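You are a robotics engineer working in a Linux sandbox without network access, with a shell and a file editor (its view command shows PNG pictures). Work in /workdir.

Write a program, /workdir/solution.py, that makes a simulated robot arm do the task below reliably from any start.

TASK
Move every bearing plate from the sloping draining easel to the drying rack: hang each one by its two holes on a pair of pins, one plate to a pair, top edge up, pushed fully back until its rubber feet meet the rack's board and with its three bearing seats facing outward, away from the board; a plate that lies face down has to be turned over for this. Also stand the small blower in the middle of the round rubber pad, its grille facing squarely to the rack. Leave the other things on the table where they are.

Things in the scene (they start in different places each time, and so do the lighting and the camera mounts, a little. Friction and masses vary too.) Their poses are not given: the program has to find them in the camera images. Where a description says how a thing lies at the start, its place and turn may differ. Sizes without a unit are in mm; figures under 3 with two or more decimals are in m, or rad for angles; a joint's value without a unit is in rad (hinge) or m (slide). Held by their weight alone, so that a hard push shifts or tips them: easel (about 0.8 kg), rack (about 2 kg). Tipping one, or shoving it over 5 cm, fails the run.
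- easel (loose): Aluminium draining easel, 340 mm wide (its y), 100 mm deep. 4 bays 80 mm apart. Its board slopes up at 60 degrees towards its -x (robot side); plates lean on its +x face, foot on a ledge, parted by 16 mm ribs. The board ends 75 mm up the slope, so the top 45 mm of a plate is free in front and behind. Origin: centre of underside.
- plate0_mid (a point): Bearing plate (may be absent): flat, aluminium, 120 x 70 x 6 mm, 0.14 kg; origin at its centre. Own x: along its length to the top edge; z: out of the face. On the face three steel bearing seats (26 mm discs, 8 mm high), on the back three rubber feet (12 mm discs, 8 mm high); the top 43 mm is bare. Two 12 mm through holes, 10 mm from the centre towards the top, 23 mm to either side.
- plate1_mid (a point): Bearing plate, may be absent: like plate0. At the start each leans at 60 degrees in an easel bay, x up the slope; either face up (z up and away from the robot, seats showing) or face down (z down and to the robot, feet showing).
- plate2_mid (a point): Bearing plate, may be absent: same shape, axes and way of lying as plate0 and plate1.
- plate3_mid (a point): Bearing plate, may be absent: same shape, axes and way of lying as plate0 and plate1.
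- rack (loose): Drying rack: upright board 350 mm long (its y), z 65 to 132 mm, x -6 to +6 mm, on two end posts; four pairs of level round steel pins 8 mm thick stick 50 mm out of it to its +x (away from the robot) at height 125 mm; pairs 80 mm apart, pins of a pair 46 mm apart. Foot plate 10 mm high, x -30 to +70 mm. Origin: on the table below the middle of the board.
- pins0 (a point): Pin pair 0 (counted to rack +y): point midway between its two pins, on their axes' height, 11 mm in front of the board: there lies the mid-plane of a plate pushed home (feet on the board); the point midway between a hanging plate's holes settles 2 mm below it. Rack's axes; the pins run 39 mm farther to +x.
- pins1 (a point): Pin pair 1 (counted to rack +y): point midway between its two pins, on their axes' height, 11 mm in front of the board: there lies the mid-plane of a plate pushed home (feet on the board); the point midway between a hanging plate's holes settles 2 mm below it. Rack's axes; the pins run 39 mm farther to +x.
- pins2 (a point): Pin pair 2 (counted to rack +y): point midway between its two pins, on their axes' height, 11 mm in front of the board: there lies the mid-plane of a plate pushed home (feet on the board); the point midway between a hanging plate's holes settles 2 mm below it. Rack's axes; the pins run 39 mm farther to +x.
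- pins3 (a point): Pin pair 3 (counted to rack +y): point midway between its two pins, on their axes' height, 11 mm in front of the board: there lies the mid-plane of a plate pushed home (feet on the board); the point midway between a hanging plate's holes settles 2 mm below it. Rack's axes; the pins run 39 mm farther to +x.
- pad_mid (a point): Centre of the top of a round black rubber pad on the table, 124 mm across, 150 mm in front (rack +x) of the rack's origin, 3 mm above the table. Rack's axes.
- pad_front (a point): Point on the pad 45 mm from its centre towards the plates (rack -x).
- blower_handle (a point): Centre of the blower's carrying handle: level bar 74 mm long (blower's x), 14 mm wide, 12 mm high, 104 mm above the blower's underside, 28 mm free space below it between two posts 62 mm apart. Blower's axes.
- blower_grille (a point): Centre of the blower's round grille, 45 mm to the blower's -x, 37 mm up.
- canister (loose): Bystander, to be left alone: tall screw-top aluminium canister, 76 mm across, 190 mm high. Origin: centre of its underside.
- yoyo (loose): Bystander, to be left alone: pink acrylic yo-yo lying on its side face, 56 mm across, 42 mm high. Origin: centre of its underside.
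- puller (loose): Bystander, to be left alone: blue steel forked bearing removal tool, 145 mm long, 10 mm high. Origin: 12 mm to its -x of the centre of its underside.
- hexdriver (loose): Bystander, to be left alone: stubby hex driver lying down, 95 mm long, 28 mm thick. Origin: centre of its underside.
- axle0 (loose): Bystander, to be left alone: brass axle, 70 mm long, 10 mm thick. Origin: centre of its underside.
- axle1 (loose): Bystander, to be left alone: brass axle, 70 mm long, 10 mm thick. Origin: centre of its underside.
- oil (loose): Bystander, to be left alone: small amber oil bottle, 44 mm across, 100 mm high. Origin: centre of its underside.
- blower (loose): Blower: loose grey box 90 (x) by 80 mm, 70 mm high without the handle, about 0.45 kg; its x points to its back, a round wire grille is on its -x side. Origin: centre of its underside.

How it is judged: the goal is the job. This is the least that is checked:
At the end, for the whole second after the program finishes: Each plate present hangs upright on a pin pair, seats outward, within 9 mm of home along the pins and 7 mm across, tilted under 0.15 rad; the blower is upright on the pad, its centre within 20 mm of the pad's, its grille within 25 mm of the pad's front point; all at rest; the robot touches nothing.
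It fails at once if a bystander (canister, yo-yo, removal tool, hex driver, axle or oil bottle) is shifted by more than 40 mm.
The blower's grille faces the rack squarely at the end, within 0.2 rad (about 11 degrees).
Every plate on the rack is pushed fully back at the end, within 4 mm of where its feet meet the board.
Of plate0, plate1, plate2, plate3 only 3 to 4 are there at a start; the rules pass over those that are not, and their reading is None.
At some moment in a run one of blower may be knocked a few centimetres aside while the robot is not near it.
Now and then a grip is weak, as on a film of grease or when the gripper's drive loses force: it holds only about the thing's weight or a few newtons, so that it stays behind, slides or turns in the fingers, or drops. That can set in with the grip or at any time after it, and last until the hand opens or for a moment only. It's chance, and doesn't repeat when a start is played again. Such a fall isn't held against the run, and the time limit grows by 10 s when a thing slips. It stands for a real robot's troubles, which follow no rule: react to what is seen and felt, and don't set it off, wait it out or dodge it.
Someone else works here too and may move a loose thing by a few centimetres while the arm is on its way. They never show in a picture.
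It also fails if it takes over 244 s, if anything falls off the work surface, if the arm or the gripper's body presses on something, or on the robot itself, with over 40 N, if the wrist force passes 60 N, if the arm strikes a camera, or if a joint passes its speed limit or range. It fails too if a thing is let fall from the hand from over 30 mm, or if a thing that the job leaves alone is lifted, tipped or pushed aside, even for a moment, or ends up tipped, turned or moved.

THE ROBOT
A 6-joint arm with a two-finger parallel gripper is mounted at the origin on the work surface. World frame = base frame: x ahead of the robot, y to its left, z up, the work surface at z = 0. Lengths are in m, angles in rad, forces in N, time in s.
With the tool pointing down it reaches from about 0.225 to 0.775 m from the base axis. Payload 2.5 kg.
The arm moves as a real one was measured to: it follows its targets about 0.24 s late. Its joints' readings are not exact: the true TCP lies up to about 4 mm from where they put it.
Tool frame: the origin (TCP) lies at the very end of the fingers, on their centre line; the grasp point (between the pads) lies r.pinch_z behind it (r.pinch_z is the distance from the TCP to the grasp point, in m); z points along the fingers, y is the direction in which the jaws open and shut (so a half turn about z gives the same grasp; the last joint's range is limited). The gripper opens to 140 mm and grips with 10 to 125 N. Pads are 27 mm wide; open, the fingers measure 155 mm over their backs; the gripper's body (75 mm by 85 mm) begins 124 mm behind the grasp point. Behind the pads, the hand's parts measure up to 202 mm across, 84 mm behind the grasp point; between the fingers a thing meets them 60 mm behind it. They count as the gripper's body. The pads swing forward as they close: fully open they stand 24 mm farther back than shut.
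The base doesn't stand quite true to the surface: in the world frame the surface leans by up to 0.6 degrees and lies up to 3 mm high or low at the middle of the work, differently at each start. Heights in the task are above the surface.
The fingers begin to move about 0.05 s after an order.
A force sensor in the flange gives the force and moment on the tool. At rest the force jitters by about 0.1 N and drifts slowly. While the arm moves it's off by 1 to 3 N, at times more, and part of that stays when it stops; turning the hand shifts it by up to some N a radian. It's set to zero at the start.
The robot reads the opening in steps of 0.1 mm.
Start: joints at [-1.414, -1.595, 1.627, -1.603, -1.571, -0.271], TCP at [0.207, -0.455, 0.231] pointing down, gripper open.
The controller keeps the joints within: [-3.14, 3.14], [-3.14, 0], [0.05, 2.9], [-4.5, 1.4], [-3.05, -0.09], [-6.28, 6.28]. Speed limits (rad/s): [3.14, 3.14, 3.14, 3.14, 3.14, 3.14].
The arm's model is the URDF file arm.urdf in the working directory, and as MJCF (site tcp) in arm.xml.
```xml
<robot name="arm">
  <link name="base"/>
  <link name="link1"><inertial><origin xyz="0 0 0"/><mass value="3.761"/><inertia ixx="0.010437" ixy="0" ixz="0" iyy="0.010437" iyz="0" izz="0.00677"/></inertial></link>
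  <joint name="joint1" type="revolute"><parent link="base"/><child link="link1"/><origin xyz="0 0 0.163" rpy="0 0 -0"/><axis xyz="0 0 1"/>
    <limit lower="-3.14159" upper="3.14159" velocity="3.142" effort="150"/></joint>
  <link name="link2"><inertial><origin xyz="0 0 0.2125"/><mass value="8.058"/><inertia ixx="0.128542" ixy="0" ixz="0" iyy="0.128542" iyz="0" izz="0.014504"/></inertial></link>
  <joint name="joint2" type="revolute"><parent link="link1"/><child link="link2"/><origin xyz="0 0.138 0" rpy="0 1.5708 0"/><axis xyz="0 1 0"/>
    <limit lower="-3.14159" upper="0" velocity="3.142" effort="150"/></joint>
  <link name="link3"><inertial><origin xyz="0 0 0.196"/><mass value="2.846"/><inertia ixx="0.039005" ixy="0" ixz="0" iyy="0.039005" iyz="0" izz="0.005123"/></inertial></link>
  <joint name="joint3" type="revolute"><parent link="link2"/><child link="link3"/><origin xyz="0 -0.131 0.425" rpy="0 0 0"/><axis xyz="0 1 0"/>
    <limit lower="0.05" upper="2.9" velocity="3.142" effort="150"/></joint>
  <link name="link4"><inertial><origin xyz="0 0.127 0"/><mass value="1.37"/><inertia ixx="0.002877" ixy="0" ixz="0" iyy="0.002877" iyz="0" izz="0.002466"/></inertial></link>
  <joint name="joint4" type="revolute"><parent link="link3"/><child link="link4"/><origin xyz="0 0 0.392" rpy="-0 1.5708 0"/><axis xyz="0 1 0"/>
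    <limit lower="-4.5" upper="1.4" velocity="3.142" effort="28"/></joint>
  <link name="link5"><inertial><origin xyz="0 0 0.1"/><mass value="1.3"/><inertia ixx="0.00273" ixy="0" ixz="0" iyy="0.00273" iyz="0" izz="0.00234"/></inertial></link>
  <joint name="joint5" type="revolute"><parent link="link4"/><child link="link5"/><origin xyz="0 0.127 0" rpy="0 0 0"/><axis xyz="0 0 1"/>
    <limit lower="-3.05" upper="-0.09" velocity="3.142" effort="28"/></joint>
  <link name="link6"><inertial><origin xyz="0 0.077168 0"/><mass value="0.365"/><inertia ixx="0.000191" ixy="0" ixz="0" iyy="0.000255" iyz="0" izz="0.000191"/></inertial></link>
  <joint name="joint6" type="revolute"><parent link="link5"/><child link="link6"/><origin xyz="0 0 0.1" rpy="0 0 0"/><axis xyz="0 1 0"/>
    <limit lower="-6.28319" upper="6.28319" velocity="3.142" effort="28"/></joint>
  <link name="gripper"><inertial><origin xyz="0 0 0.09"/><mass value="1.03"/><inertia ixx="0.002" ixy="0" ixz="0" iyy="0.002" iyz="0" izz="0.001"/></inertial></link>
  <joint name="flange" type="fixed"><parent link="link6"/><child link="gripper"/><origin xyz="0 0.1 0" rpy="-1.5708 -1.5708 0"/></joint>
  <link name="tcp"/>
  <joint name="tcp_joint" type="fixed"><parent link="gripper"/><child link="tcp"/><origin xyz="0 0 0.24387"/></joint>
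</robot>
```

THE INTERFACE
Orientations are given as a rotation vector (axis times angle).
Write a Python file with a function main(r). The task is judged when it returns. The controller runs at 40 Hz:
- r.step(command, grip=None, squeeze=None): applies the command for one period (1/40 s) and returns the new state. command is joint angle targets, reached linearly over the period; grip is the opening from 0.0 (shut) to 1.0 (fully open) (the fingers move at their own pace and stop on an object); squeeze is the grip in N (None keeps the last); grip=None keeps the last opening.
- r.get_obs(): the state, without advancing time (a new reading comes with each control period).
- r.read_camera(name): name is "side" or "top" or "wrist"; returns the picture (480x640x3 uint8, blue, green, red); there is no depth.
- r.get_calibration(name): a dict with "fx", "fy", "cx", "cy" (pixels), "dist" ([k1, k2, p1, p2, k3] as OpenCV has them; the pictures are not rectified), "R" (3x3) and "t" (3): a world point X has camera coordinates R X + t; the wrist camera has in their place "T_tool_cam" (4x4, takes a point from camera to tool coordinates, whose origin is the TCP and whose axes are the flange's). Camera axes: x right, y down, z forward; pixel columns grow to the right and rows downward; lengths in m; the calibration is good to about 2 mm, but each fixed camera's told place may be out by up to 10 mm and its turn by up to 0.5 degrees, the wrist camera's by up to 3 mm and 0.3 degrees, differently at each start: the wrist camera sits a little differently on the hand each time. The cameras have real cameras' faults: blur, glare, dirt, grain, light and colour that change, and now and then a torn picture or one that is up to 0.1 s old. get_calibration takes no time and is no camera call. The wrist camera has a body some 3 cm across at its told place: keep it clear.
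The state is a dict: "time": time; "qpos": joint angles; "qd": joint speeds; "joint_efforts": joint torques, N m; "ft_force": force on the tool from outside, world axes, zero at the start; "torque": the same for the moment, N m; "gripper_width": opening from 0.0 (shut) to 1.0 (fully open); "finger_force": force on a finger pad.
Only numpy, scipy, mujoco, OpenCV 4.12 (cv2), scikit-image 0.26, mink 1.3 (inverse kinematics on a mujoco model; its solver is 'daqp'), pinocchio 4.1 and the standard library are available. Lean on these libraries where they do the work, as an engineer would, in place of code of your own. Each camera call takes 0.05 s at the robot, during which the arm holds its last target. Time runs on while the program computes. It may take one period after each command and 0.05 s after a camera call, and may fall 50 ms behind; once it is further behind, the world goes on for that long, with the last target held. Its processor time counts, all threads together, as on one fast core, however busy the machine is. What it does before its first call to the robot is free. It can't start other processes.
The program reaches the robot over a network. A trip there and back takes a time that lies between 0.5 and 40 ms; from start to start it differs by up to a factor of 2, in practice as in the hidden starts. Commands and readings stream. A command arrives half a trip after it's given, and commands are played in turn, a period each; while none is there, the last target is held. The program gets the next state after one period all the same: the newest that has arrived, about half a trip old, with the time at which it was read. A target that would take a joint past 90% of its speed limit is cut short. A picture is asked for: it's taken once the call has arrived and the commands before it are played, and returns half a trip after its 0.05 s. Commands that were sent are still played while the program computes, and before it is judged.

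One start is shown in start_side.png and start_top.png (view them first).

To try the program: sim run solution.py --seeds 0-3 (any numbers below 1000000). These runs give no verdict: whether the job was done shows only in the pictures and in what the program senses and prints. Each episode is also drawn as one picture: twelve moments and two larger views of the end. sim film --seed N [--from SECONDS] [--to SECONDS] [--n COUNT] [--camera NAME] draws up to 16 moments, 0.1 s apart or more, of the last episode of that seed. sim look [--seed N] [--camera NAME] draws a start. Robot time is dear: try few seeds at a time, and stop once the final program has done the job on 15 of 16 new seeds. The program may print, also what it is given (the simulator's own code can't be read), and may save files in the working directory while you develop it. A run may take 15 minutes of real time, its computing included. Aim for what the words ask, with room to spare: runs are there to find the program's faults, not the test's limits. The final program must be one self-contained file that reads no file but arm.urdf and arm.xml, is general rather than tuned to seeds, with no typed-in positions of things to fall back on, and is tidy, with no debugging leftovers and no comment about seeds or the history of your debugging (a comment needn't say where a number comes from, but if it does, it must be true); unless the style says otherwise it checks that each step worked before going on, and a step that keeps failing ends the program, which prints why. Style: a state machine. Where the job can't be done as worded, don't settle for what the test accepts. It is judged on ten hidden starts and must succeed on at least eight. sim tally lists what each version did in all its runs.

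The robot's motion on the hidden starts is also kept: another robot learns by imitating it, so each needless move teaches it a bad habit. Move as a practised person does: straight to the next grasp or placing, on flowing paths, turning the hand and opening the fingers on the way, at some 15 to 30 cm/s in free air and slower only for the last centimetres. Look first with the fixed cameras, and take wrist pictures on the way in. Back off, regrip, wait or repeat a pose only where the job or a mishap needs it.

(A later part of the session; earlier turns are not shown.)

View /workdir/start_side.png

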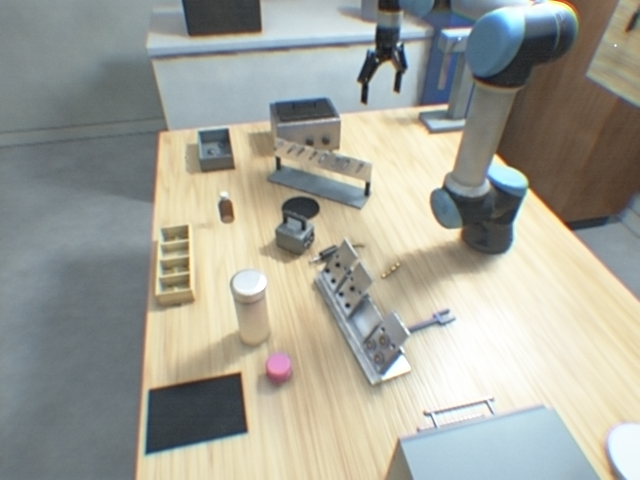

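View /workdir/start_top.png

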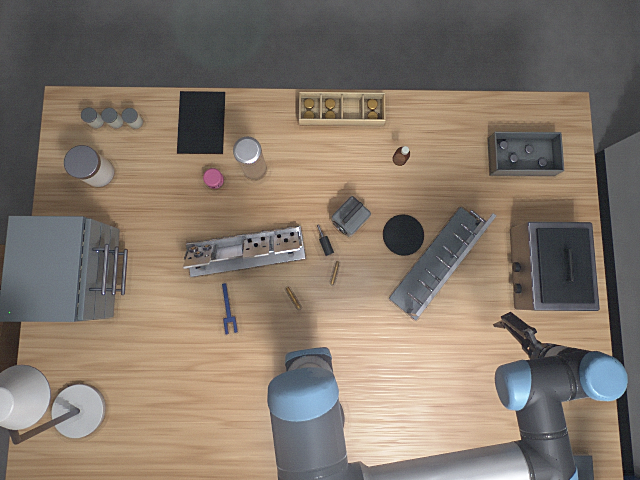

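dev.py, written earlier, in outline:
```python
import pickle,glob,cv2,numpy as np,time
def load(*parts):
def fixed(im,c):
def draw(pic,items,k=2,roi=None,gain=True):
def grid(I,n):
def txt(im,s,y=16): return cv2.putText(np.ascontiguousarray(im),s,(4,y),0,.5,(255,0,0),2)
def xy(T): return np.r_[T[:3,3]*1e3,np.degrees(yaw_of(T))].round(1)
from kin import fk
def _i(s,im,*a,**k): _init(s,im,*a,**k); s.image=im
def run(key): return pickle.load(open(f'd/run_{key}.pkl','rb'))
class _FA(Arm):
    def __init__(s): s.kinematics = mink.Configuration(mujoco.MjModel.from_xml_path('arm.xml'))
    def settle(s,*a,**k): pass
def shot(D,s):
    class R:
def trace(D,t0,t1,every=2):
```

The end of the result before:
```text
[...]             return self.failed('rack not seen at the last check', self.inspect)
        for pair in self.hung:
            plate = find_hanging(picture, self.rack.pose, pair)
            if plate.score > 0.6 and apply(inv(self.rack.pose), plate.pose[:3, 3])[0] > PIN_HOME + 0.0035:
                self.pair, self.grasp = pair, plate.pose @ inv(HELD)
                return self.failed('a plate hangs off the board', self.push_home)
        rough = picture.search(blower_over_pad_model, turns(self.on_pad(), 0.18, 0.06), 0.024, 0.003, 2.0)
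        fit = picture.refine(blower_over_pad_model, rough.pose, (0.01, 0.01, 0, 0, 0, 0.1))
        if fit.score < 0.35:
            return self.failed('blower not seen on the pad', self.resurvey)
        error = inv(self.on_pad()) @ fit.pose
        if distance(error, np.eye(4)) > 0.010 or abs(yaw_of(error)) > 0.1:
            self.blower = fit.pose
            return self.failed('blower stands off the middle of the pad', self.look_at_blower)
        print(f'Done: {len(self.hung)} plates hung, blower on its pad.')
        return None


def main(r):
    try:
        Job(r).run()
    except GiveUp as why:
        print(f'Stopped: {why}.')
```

```bash
cd /workdir; awk '/^seed 17/,/^seed 18/' out.txt | head -120; head -c 600 out.txt; sim tally
```

```text
seed 17: ran (22.47 s, 0.56 s of it while the program computed)
  peaks (forces smoothed over 0.04 s; joint_speed as a share of its limit): {'wrist_N': 3.96, 'joint_speed': 0.64}; upsets: ['blower knocked at 18.7 s']
  printed:
    0.0 survey w=140.0 f=0 
    0.0 find_things w=140.0 f=0 
    0.0 choose w=140.0 f=0 {0: -1, 1: -1, 2: 1, 3: 1}
    0.0 look_at_plate w=140.0 f=0 
          find_plate 0.80 face -1 d=[  9.2 -11.8   0.    0.1]
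    3.3 grasp_plate w=36.0 f=0 
    5.4 carry_plate w=4.5 f=42 
    8.2 align w=4.5 f=42 
          measure_rack 0.72 d=[ -0.9 -15.7   0.1   0.2] tilt [-0.33 -0.1 ]
          measure_held 0.85 [-1.3 -0.8  0.3 -0.6]
    8.4 thread w=4.5 f=42 
    9.6 check_home w=4.5 f=42 
    10.0 s: plate missed the pins; trying again
    10.0 align w=4.5 f=42 
          measure_rack 0.80 d=[-1.3 -0.8 -0.2  0.8] tilt [-0.34 -0.18]
          measure_held 0.83 [-8.3 -3.8  0.4 -3.5]
    10.2 thread w=4.5 f=42 
    11.0 check_home w=4.5 f=42 
    11.4 s: plate missed the pins; trying again
    11.4 align w=4.5 f=42 
          measure_rack 0.81 d=[-1.5 -0.4 -0.3  0.7] tilt [-0.27 -0.2 ]
          measure_held 0.82 [-12.1  -4.9   0.4  -4.3]
    11.6 thread w=4.5 f=42 
    12.3 check_home w=4.5 f=42 
    12.7 s: plate missed the pins; trying again
    12.7 align w=4.5 f=42 
          measure_rack 0.82 d=[-1.4 -0.5 -0.2  0.7] tilt [-0.2  -0.24]
          measure_held 0.82 [-11.9  -4.9   0.4  -4.3]
    13.0 thread w=4.5 f=42 
    13.7 check_home w=4.5 f=42 
    14.1 s: plate missed the pins; trying again
    14.1 align w=4.5 f=42 
          measure_rack 0.81 d=[-1.7 -0.5 -0.2  0.7] tilt [-0.16 -0.3 ]
          measure_held 0.81 [-12.1  -4.9   0.4  -4.4]
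    14.3 thread w=4.5 f=42 
    15.0 check_home w=4.5 f=42 
    15.3 s: plate missed the pins; trying again
    15.3 align w=4.5 f=42 
          measure_rack 0.82 d=[-1.7 -0.5 -0.1  0.7] tilt [-0.15 -0.35]
          measure_held 0.79 [-12.   -4.9   0.4  -4.4]
    15.6 thread w=4.5 f=42 
    16.3 check_home w=4.5 f=42 
    16.7 s: plate missed the pins; trying again
    16.7 align w=4.5 f=42 
          measure_rack 0.82 d=[-1.8 -0.3 -0.   0.7] tilt [-0.15 -0.34]
          measure_held 0.79 [-12.   -4.9   0.4  -4.3]
    16.9 thread w=4.5 f=42 
    17.6 check_home w=4.5 f=42 
    18.0 s: plate missed the pins; trying again
    18.0 align w=4.5 f=42 
          measure_rack 0.81 d=[-1.6 -0.8 -0.1  0.9] tilt [-0.15 -0.41]
          measure_held 0.78 [-12.4  -5.    0.4  -4.4]
    18.2 thread w=4.5 f=42 
    19.0 check_home w=4.5 f=42 
    19.4 s: plate missed the pins; trying again
    19.4 align w=4.5 f=42 
          measure_rack 0.80 d=[-3.  -0.6  0.   0.9] tilt [-0.13 -0.48]
          measure_held 0.78 [-11.6  -4.9   0.5  -4.4]
    19.6 thread w=4.5 f=42 
    20.3 check_home w=4.5 f=42 
    20.7 s: plate missed the pins; trying again
    20.7 align w=4.5 f=42 
          measure_rack 0.79 d=[-1.1 -0.4 -0.   0.5] tilt [-0.12 -0.53]
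          measure_held 0.78 [-11.8  -4.9   0.5  -4.4]
    GIVEUP the plate does not go onto its pins
    key 439107
seed 18: ran (59.86 s, 3.32 s of it while the program computed)
seed 17 drawn, picture: /workdir/pics/film_51_17.png
seed 18 drawn, picture: /workdir/pics/film_51_18.png
seed 17: ran (22.47 s, 0.56 s of it while the program computed)
  peaks (forces smoothed over 0.04 s; joint_speed as a share of its limit): {'wrist_N': 3.96, 'joint_speed': 0.64}; upsets: ['blower knocked at 18.7 s']
  printed:
    0.0 survey w=140.0 f=0 
    0.0 find_things w=140.0 f=0 
    0.0 choose w=140.0 f=0 {0: -1, 1: -1, 2: 1, 3: 1}
    0.0 look_at_plate w=140.0 f=0 
          find_plate 0.80 face -1 d=[  9.2 -11.8   0.    0.1]
    3.3 grasp_plate w=36.0 f=0 
    5.4 carry_plate w=4.5 f=42 
    8.2 align w=4.5 f=42 
          measure_rack 0.72 d=[ -0.9 -15.7   0.1   0.2] tilt [-0.33 -0version 1, probe0.py: 2 runs, on seeds 0-1; peak wrist force 0 N, highest fall 0 mm, largest shift of a thing to be left alone 0 mm
version 2, probe1.py: 1 runs, on seeds 0; peak wrist force 3 N, highest fall 0 mm, largest shift of a thing to be left alone 0 mm
version 3, probe0.py: 24 runs, on seeds 0-23; peak wrist force 0 N, highest fall 0 mm, largest shift of a thing to be left alone 0 mm
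version 4, probe2.py: 1 runs, on seeds 0; peak wrist force 5 N, highest fall 0 mm, largest shift of a thing to be left alone 1 mm
version 5, devprobe.py: 1 runs, on seeds 1; peak wrist force 24 N, highest fall 0 mm, largest shift of a thing to be left alone 156 mm
version 6, devprobe.py: 6 runs, on seeds 2-7; peak wrist force 17 N, highest fall 0 mm, largest shift of a thing to be left alone 7 mm
version 7, devback.py: 4 runs, on seeds 4-5,8-9; peak wrist force 24 N, highest fall 1 mm, largest shift of a thing to be left alone 2 mm
version 8, devprobe.py: 8 runs, on seeds 8,10-16; peak wrist force 26 N, highest fall 1 mm, largest shift of a thing to be left alone 141 mm
version 9, devdrop.py: 4 runs, on seeds 17-20; peak wrist force 22 N, highest fall 124 mm, largest shift of a thing to be left alone 12 mm
The program as it stands hasn't run.
```

```bash
cd /workdir; grep -h upsets *.txt | sed 's/.*upsets//' | sort | uniq | head -30; ls -t d/run_*.pkl | head -30; cat > t1.py <<'E'
from dev import *
D=run(439107); S=[s for s in D['shots'] if s['state']=='align' and s['cam']=='wrist']
I=[]
for s in S[:3]:
    p=shot(D,s); fa.mount=s['mount']; v=fa.hand_view(p); v.image=p.image
    h=measure_held(v,HELD); print(h.score,xy(inv(HELD)@h.pose))
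    b=v.refine(held_model,v.search(held_model,turns(HELD,.01,.01),(.004,.007),.0005,.8,(X,Z)).pose,(0.005, 0.005, 0.001, 0, 0.005, 0.01), (2, 1.5, 1.5),HELD); print(' nominal',b.score,xy(inv(HELD)@b.pose))
    I+=[draw(v,[],4,(260,250,400,480)),draw(v,[(held_model,h.pose)],4,(260,250,400,480))]
cv2.imwrite('v.png',grid(I[:4],4))
E
python3 t1.py
```

View /workdir/v.png

```text
: ['blower knocked at 18.7 s']
: ['blower knocked at 7.5 s']
: ['rack was moved 26 mm at 7.2 s']
: ['rack was moved 35 mm at 8.5 s', 'blower knocked at 19.4 s']
d/run_685970.pkl
d/run_372404.pkl
d/run_519093.pkl
d/run_439107.pkl
d/run_712452.pkl
d/run_495336.pkl
d/run_403216.pkl
d/run_771863.pkl
d/run_749199.pkl
d/run_695678.pkl
d/run_593808.pkl
d/run_333298.pkl
d/run_761655.pkl
d/run_289813.pkl
d/run_549604.pkl
d/run_193139.pkl
d/run_674651.pkl
d/run_375724.pkl
d/run_694700.pkl
d/run_640839.pkl
0.8464595675468445 [-1.3 -0.8  0.3 -0.6]
 nominal 0.8464595675468445 [-0.4 -0.6  0.3 -0.6]
0.8267035484313965 [-8.3 -3.8  0.4 -3.5]
 nominal 0.7479793429374695 [ 0.9 -0.   0.2 -0.3]
0.7422494888305664 [ 0.3 -0.5  0.2 -0.8]
 nominal 0.7422494888305664 [-0.7 -0.7  0.2 -0.8]
```

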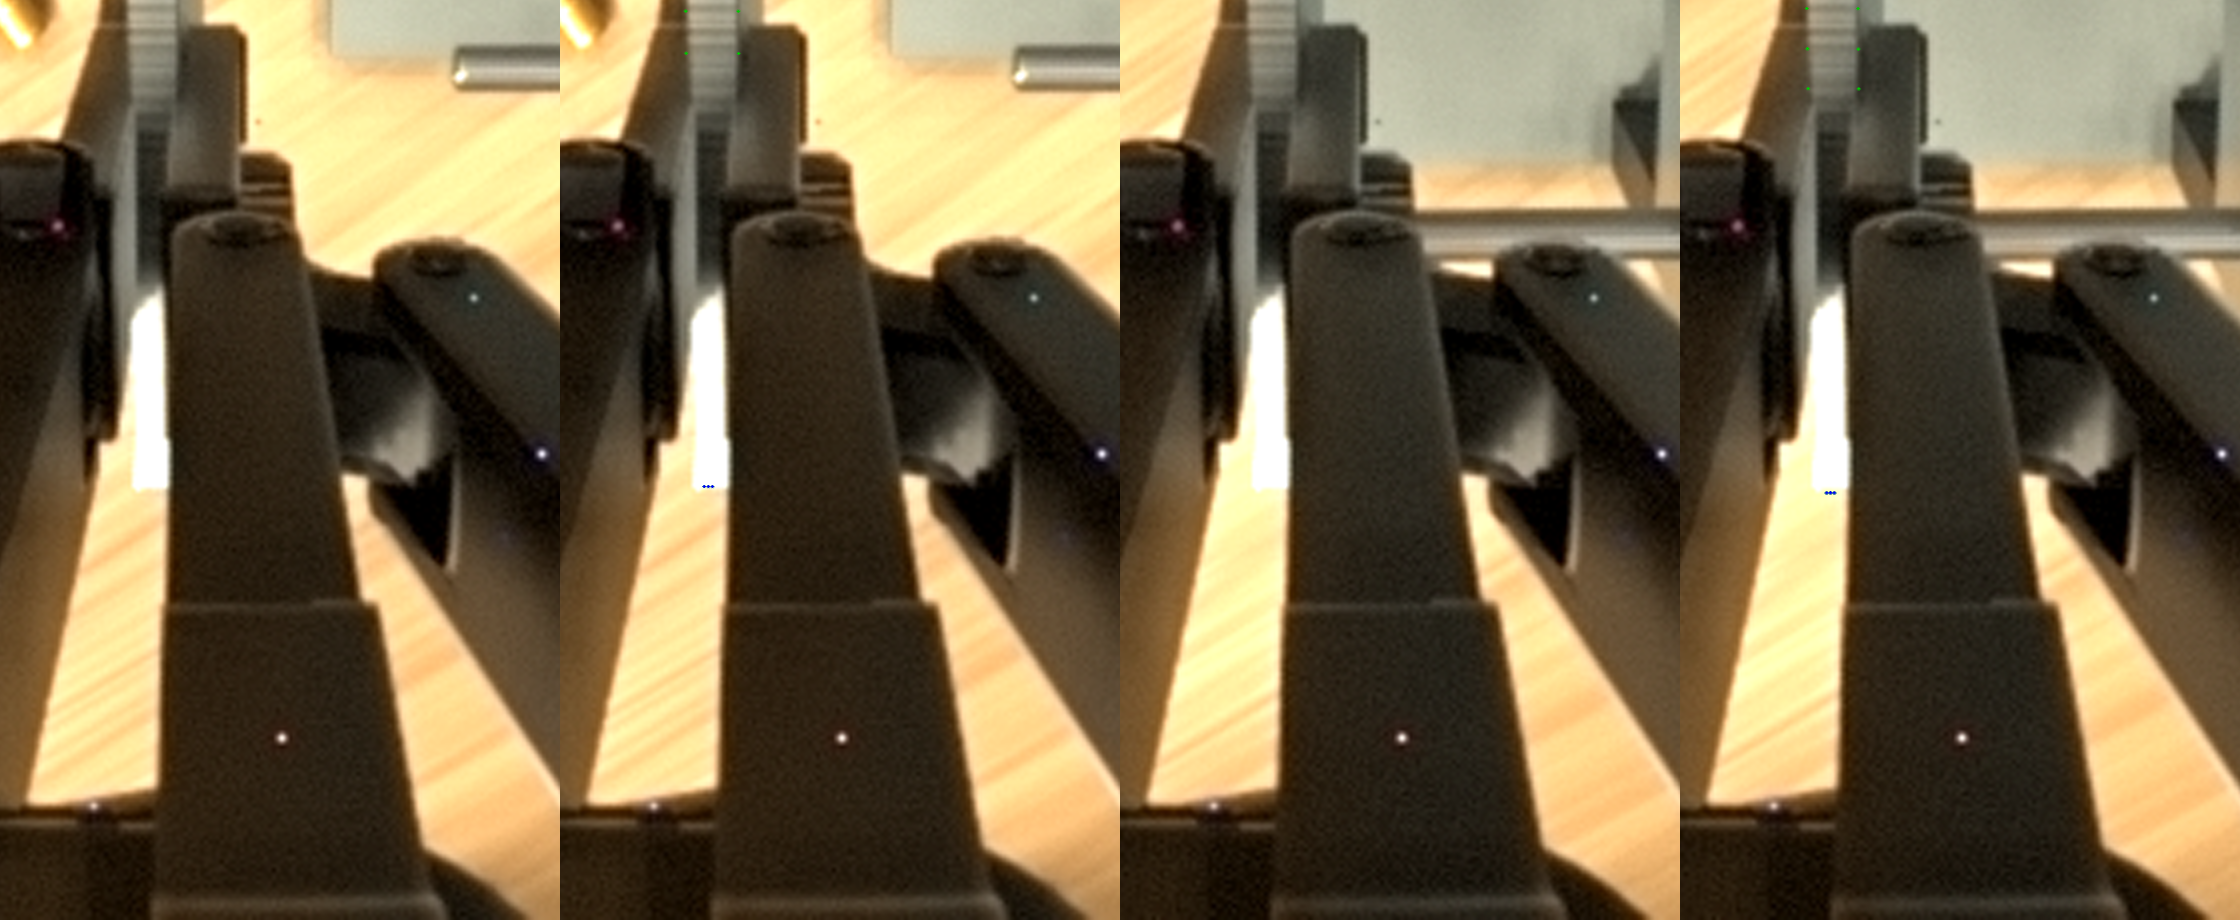

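```bash
cd /workdir; sed -i 's/4,(260,250,400,480)/5,(240,160,350,380)/g' t1.py; python3 t1.py >/dev/null
cat > t2.py <<'E'
from dev import *
import os
I=[]
for f in sorted(glob.glob('d/run_*.pkl'),key=os.path.getmtime)[::-1][4:12]:
    D=pickle.load(open(f,'rb')); T=[s for s in D['shots'] if s['cam']=='top']
    a,b=T[0]['im'],T[-1]['im']
    n=lambda im:np.clip(im*(130/np.median(im)),0,255).astype(np.uint8)
    I+=[txt(cv2.addWeighted(n(a),.5,n(b),.5,0),f)]
cv2.imwrite('v2.png',grid(I,3))
E
python3 t2.py
```

View /workdir/v.png

View /workdir/v2.png

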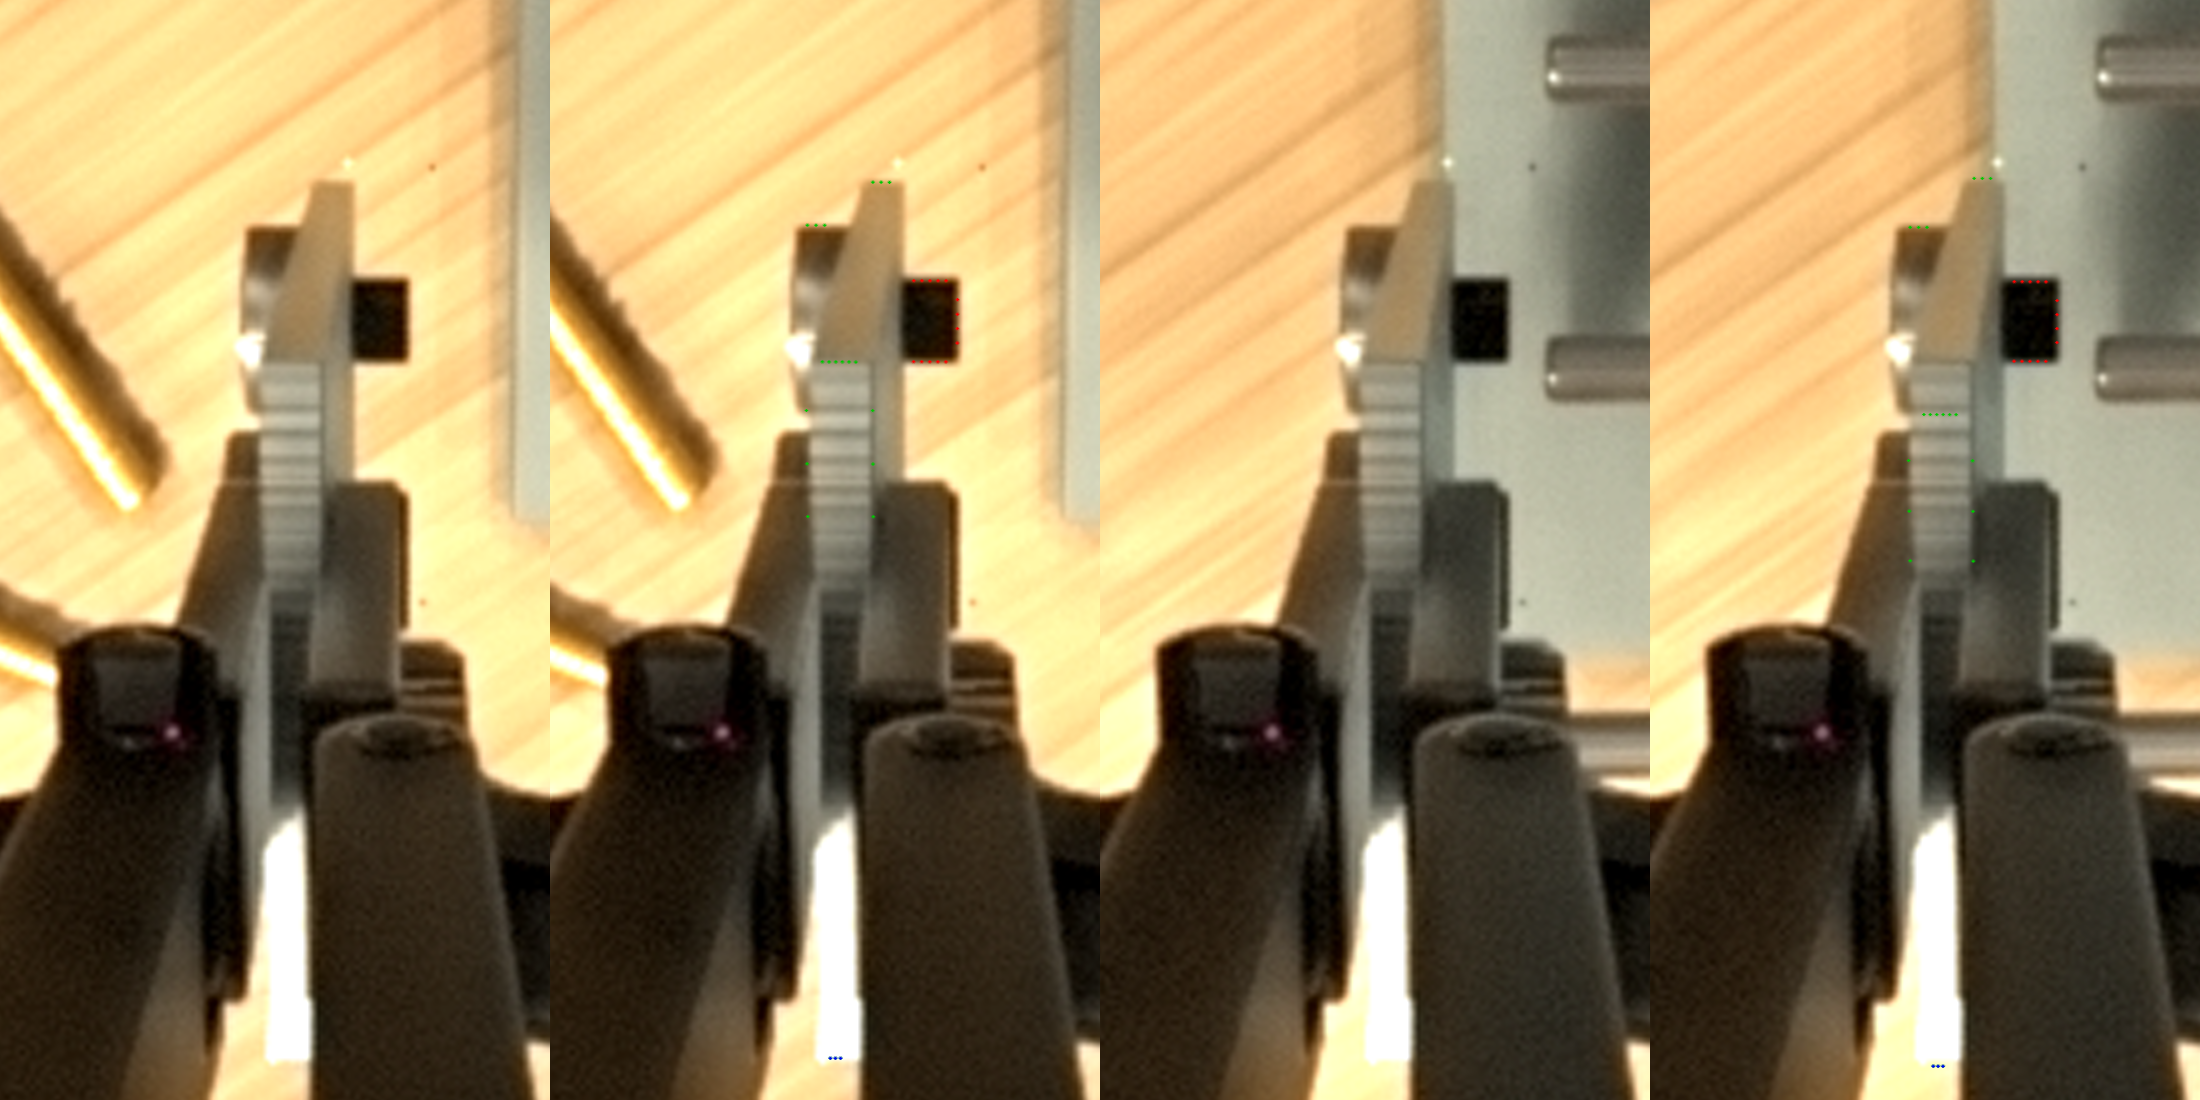

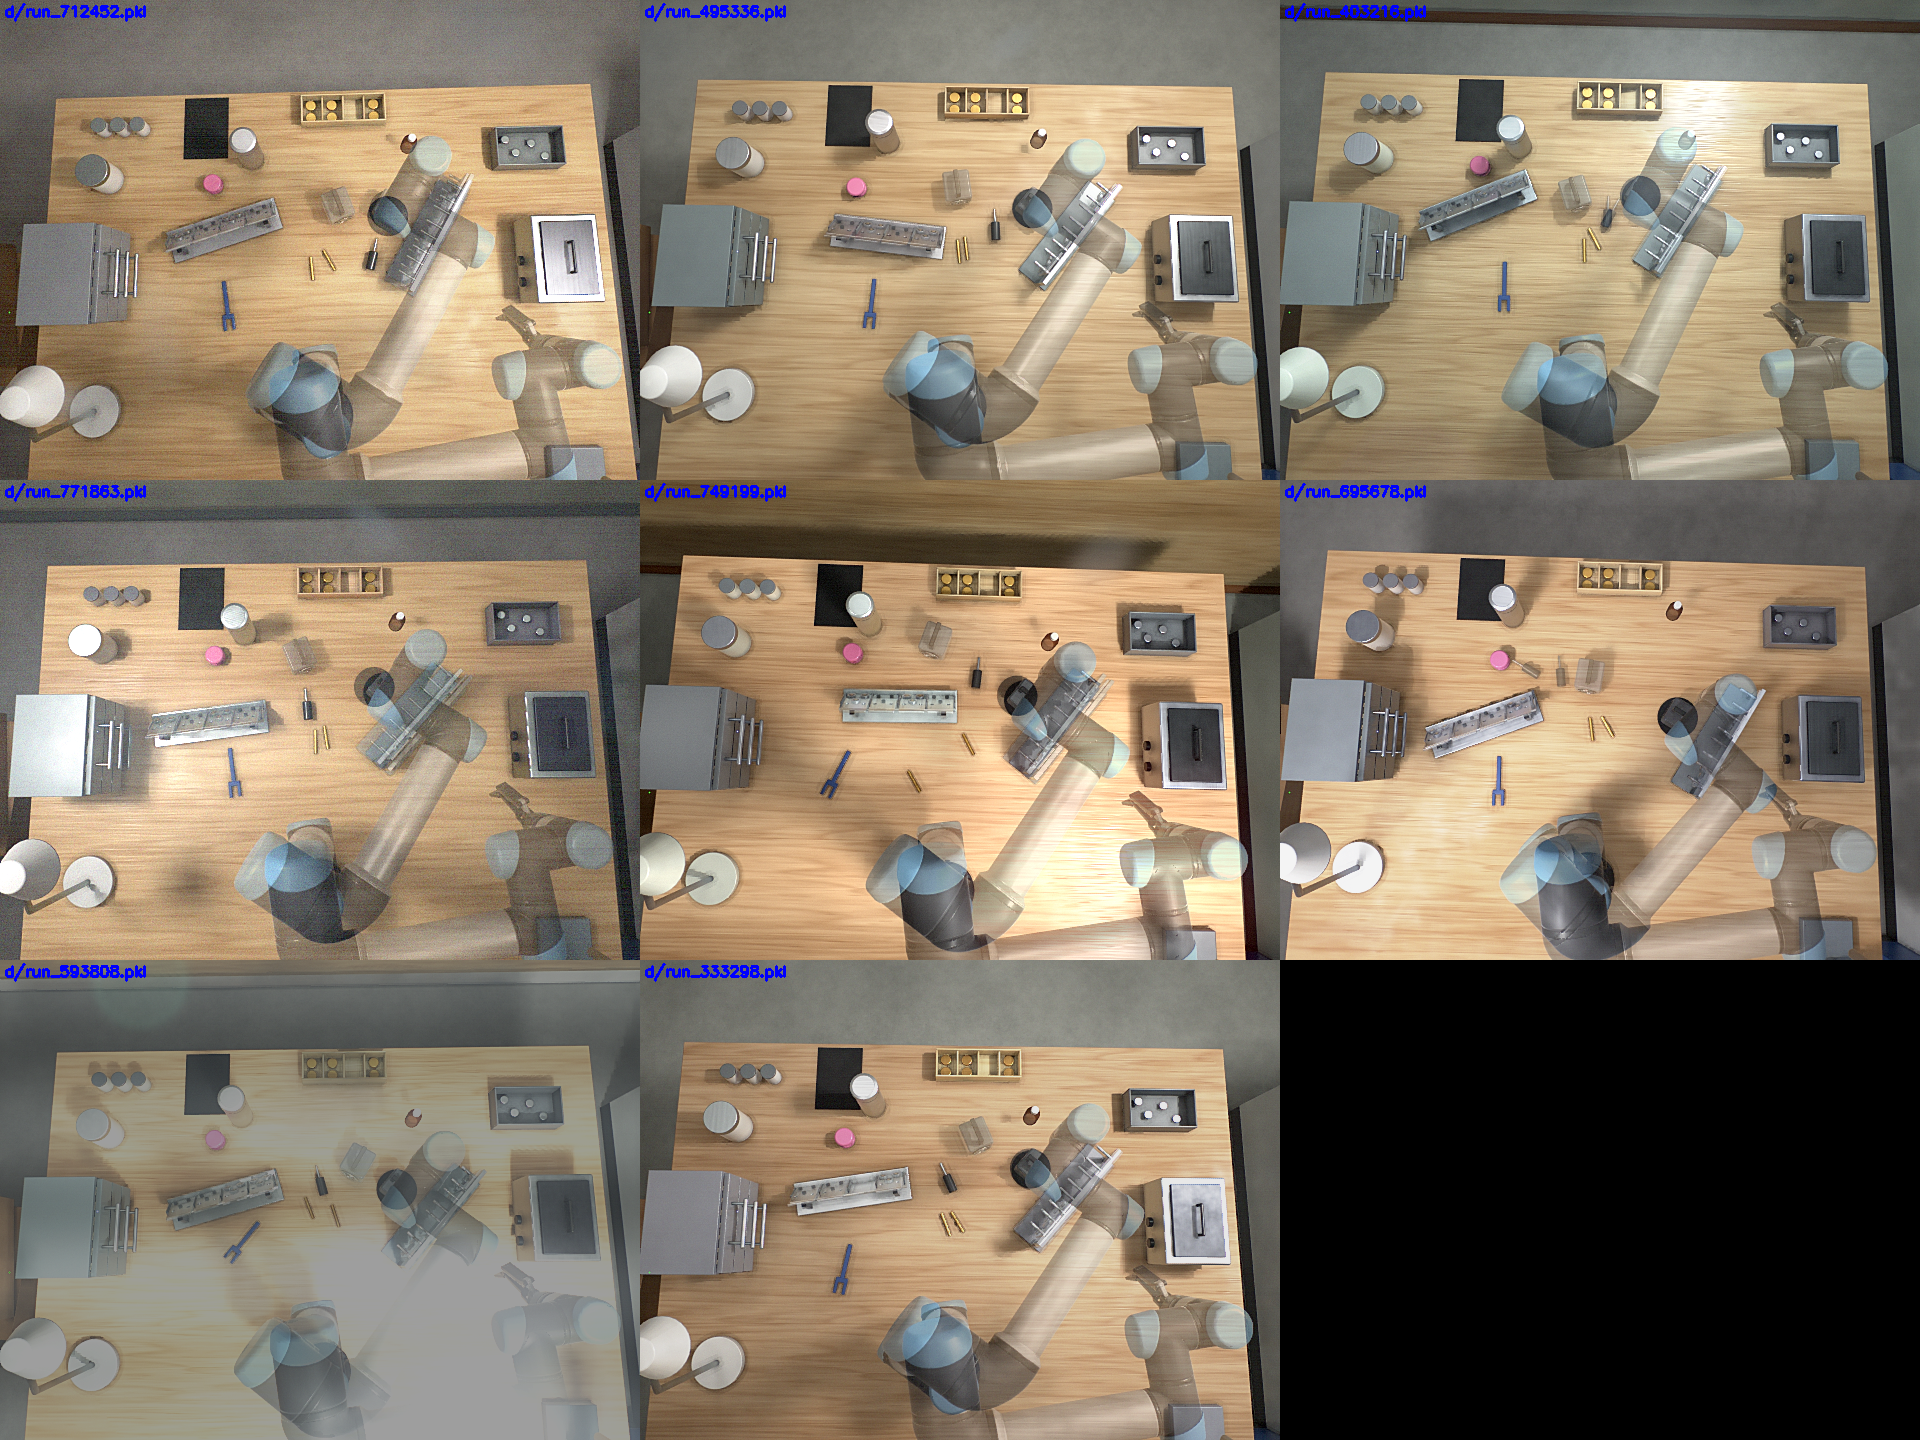

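```bash
cd /workdir; cat > t2.py <<'E'
from dev import *
D=run(695678); T=[s for s in D['shots'] if s['cam']=='top']
I=[txt(cv2.resize(s['im'][120:300,170:400],None,fx=2,fy=2),'%.1f %s'%(s['obs']['time'],s['state'])) for s in T]
cv2.imwrite('v2.png',grid(I,4))
D=run(685970); print([(round(s['obs']['time'],1),s['state'],s['cam']) for s in D['shots']])
s=[s for s in D['shots'] if s['state']=='return_fallen'][0]; p=shot(D,s); print(xy(s['easel']))
k=[i for i,a in enumerate(D['shots']) if a is s][0]; s2=D['shots'][k+1]; print(xy(s2['easel']))
p2=shot(D,s2)
cv2.imwrite('v.png',np.hstack([draw(p,[(easel_model,s2['easel']),(lambda e:box_outline(plate_box(bay_pose(1)),e,.005),s2['easel'])],2),draw(p2,[(easel_model,s2['easel'])],2)]))
E
python3 t2.py
```

View /workdir/v2.png

View /workdir/v.png

```text
[(0.1, 'survey', 'wrist'), (0.1, 'find_things', 'top'), (2.9, 'look_at_plate', 'wrist'), (4.7, 'grasp_plate', 'wrist'), (4.8, 'grasp_plate', 'top'), (7.8, 'align', 'wrist'), (9.9, 'check_home', 'wrist'), (10.0, 'release', 'top'), (12.9, 'look_at_plate', 'wrist'), (14.8, 'grasp_plate', 'wrist'), (14.8, 'grasp_plate', 'top'), (18.2, 'align', 'wrist'), (20.1, 'check_home', 'wrist'), (20.2, 'release', 'top'), (23.3, 'look_at_plate', 'wrist'), (25.2, 'grasp_plate', 'wrist'), (25.3, 'grasp_plate', 'top'), (30.2, 'resurvey', 'top'), (33.8, 'look_at_plate', 'wrist'), (35.7, 'grasp_plate', 'wrist'), (35.8, 'grasp_plate', 'top'), (39.9, 'align', 'wrist'), (41.9, 'check_home', 'wrist'), (44.0, 'resurvey', 'top'), (44.1, 'find_fallen', 'top'), (46.6, 'look_at_fallen', 'wrist'), (53.2, 'return_fallen', 'wrist'), (57.5, 'look_at_plate', 'wrist'), (60.4, 'look_at_plate', 'wrist'), (63.4, 'resurvey', 'top'), (66.7, 'look_at_plate', 'wrist'), (69.8, 'resurvey', 'top'), (73.0, 'look_at_plate', 'wrist'), (76.1, 'resurvey', 'top'), (79.2, 'look_at_plate', 'wrist'), (82.5, 'resurvey', 'top'), (85.6, 'look_at_plate', 'wrist'), (85.9, 'end', 'top'), (86.0, 'end', 'side')]
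[428.6 183.9  -4.3   5.9]
[427.7 180.4  -4.3   6.3]
```

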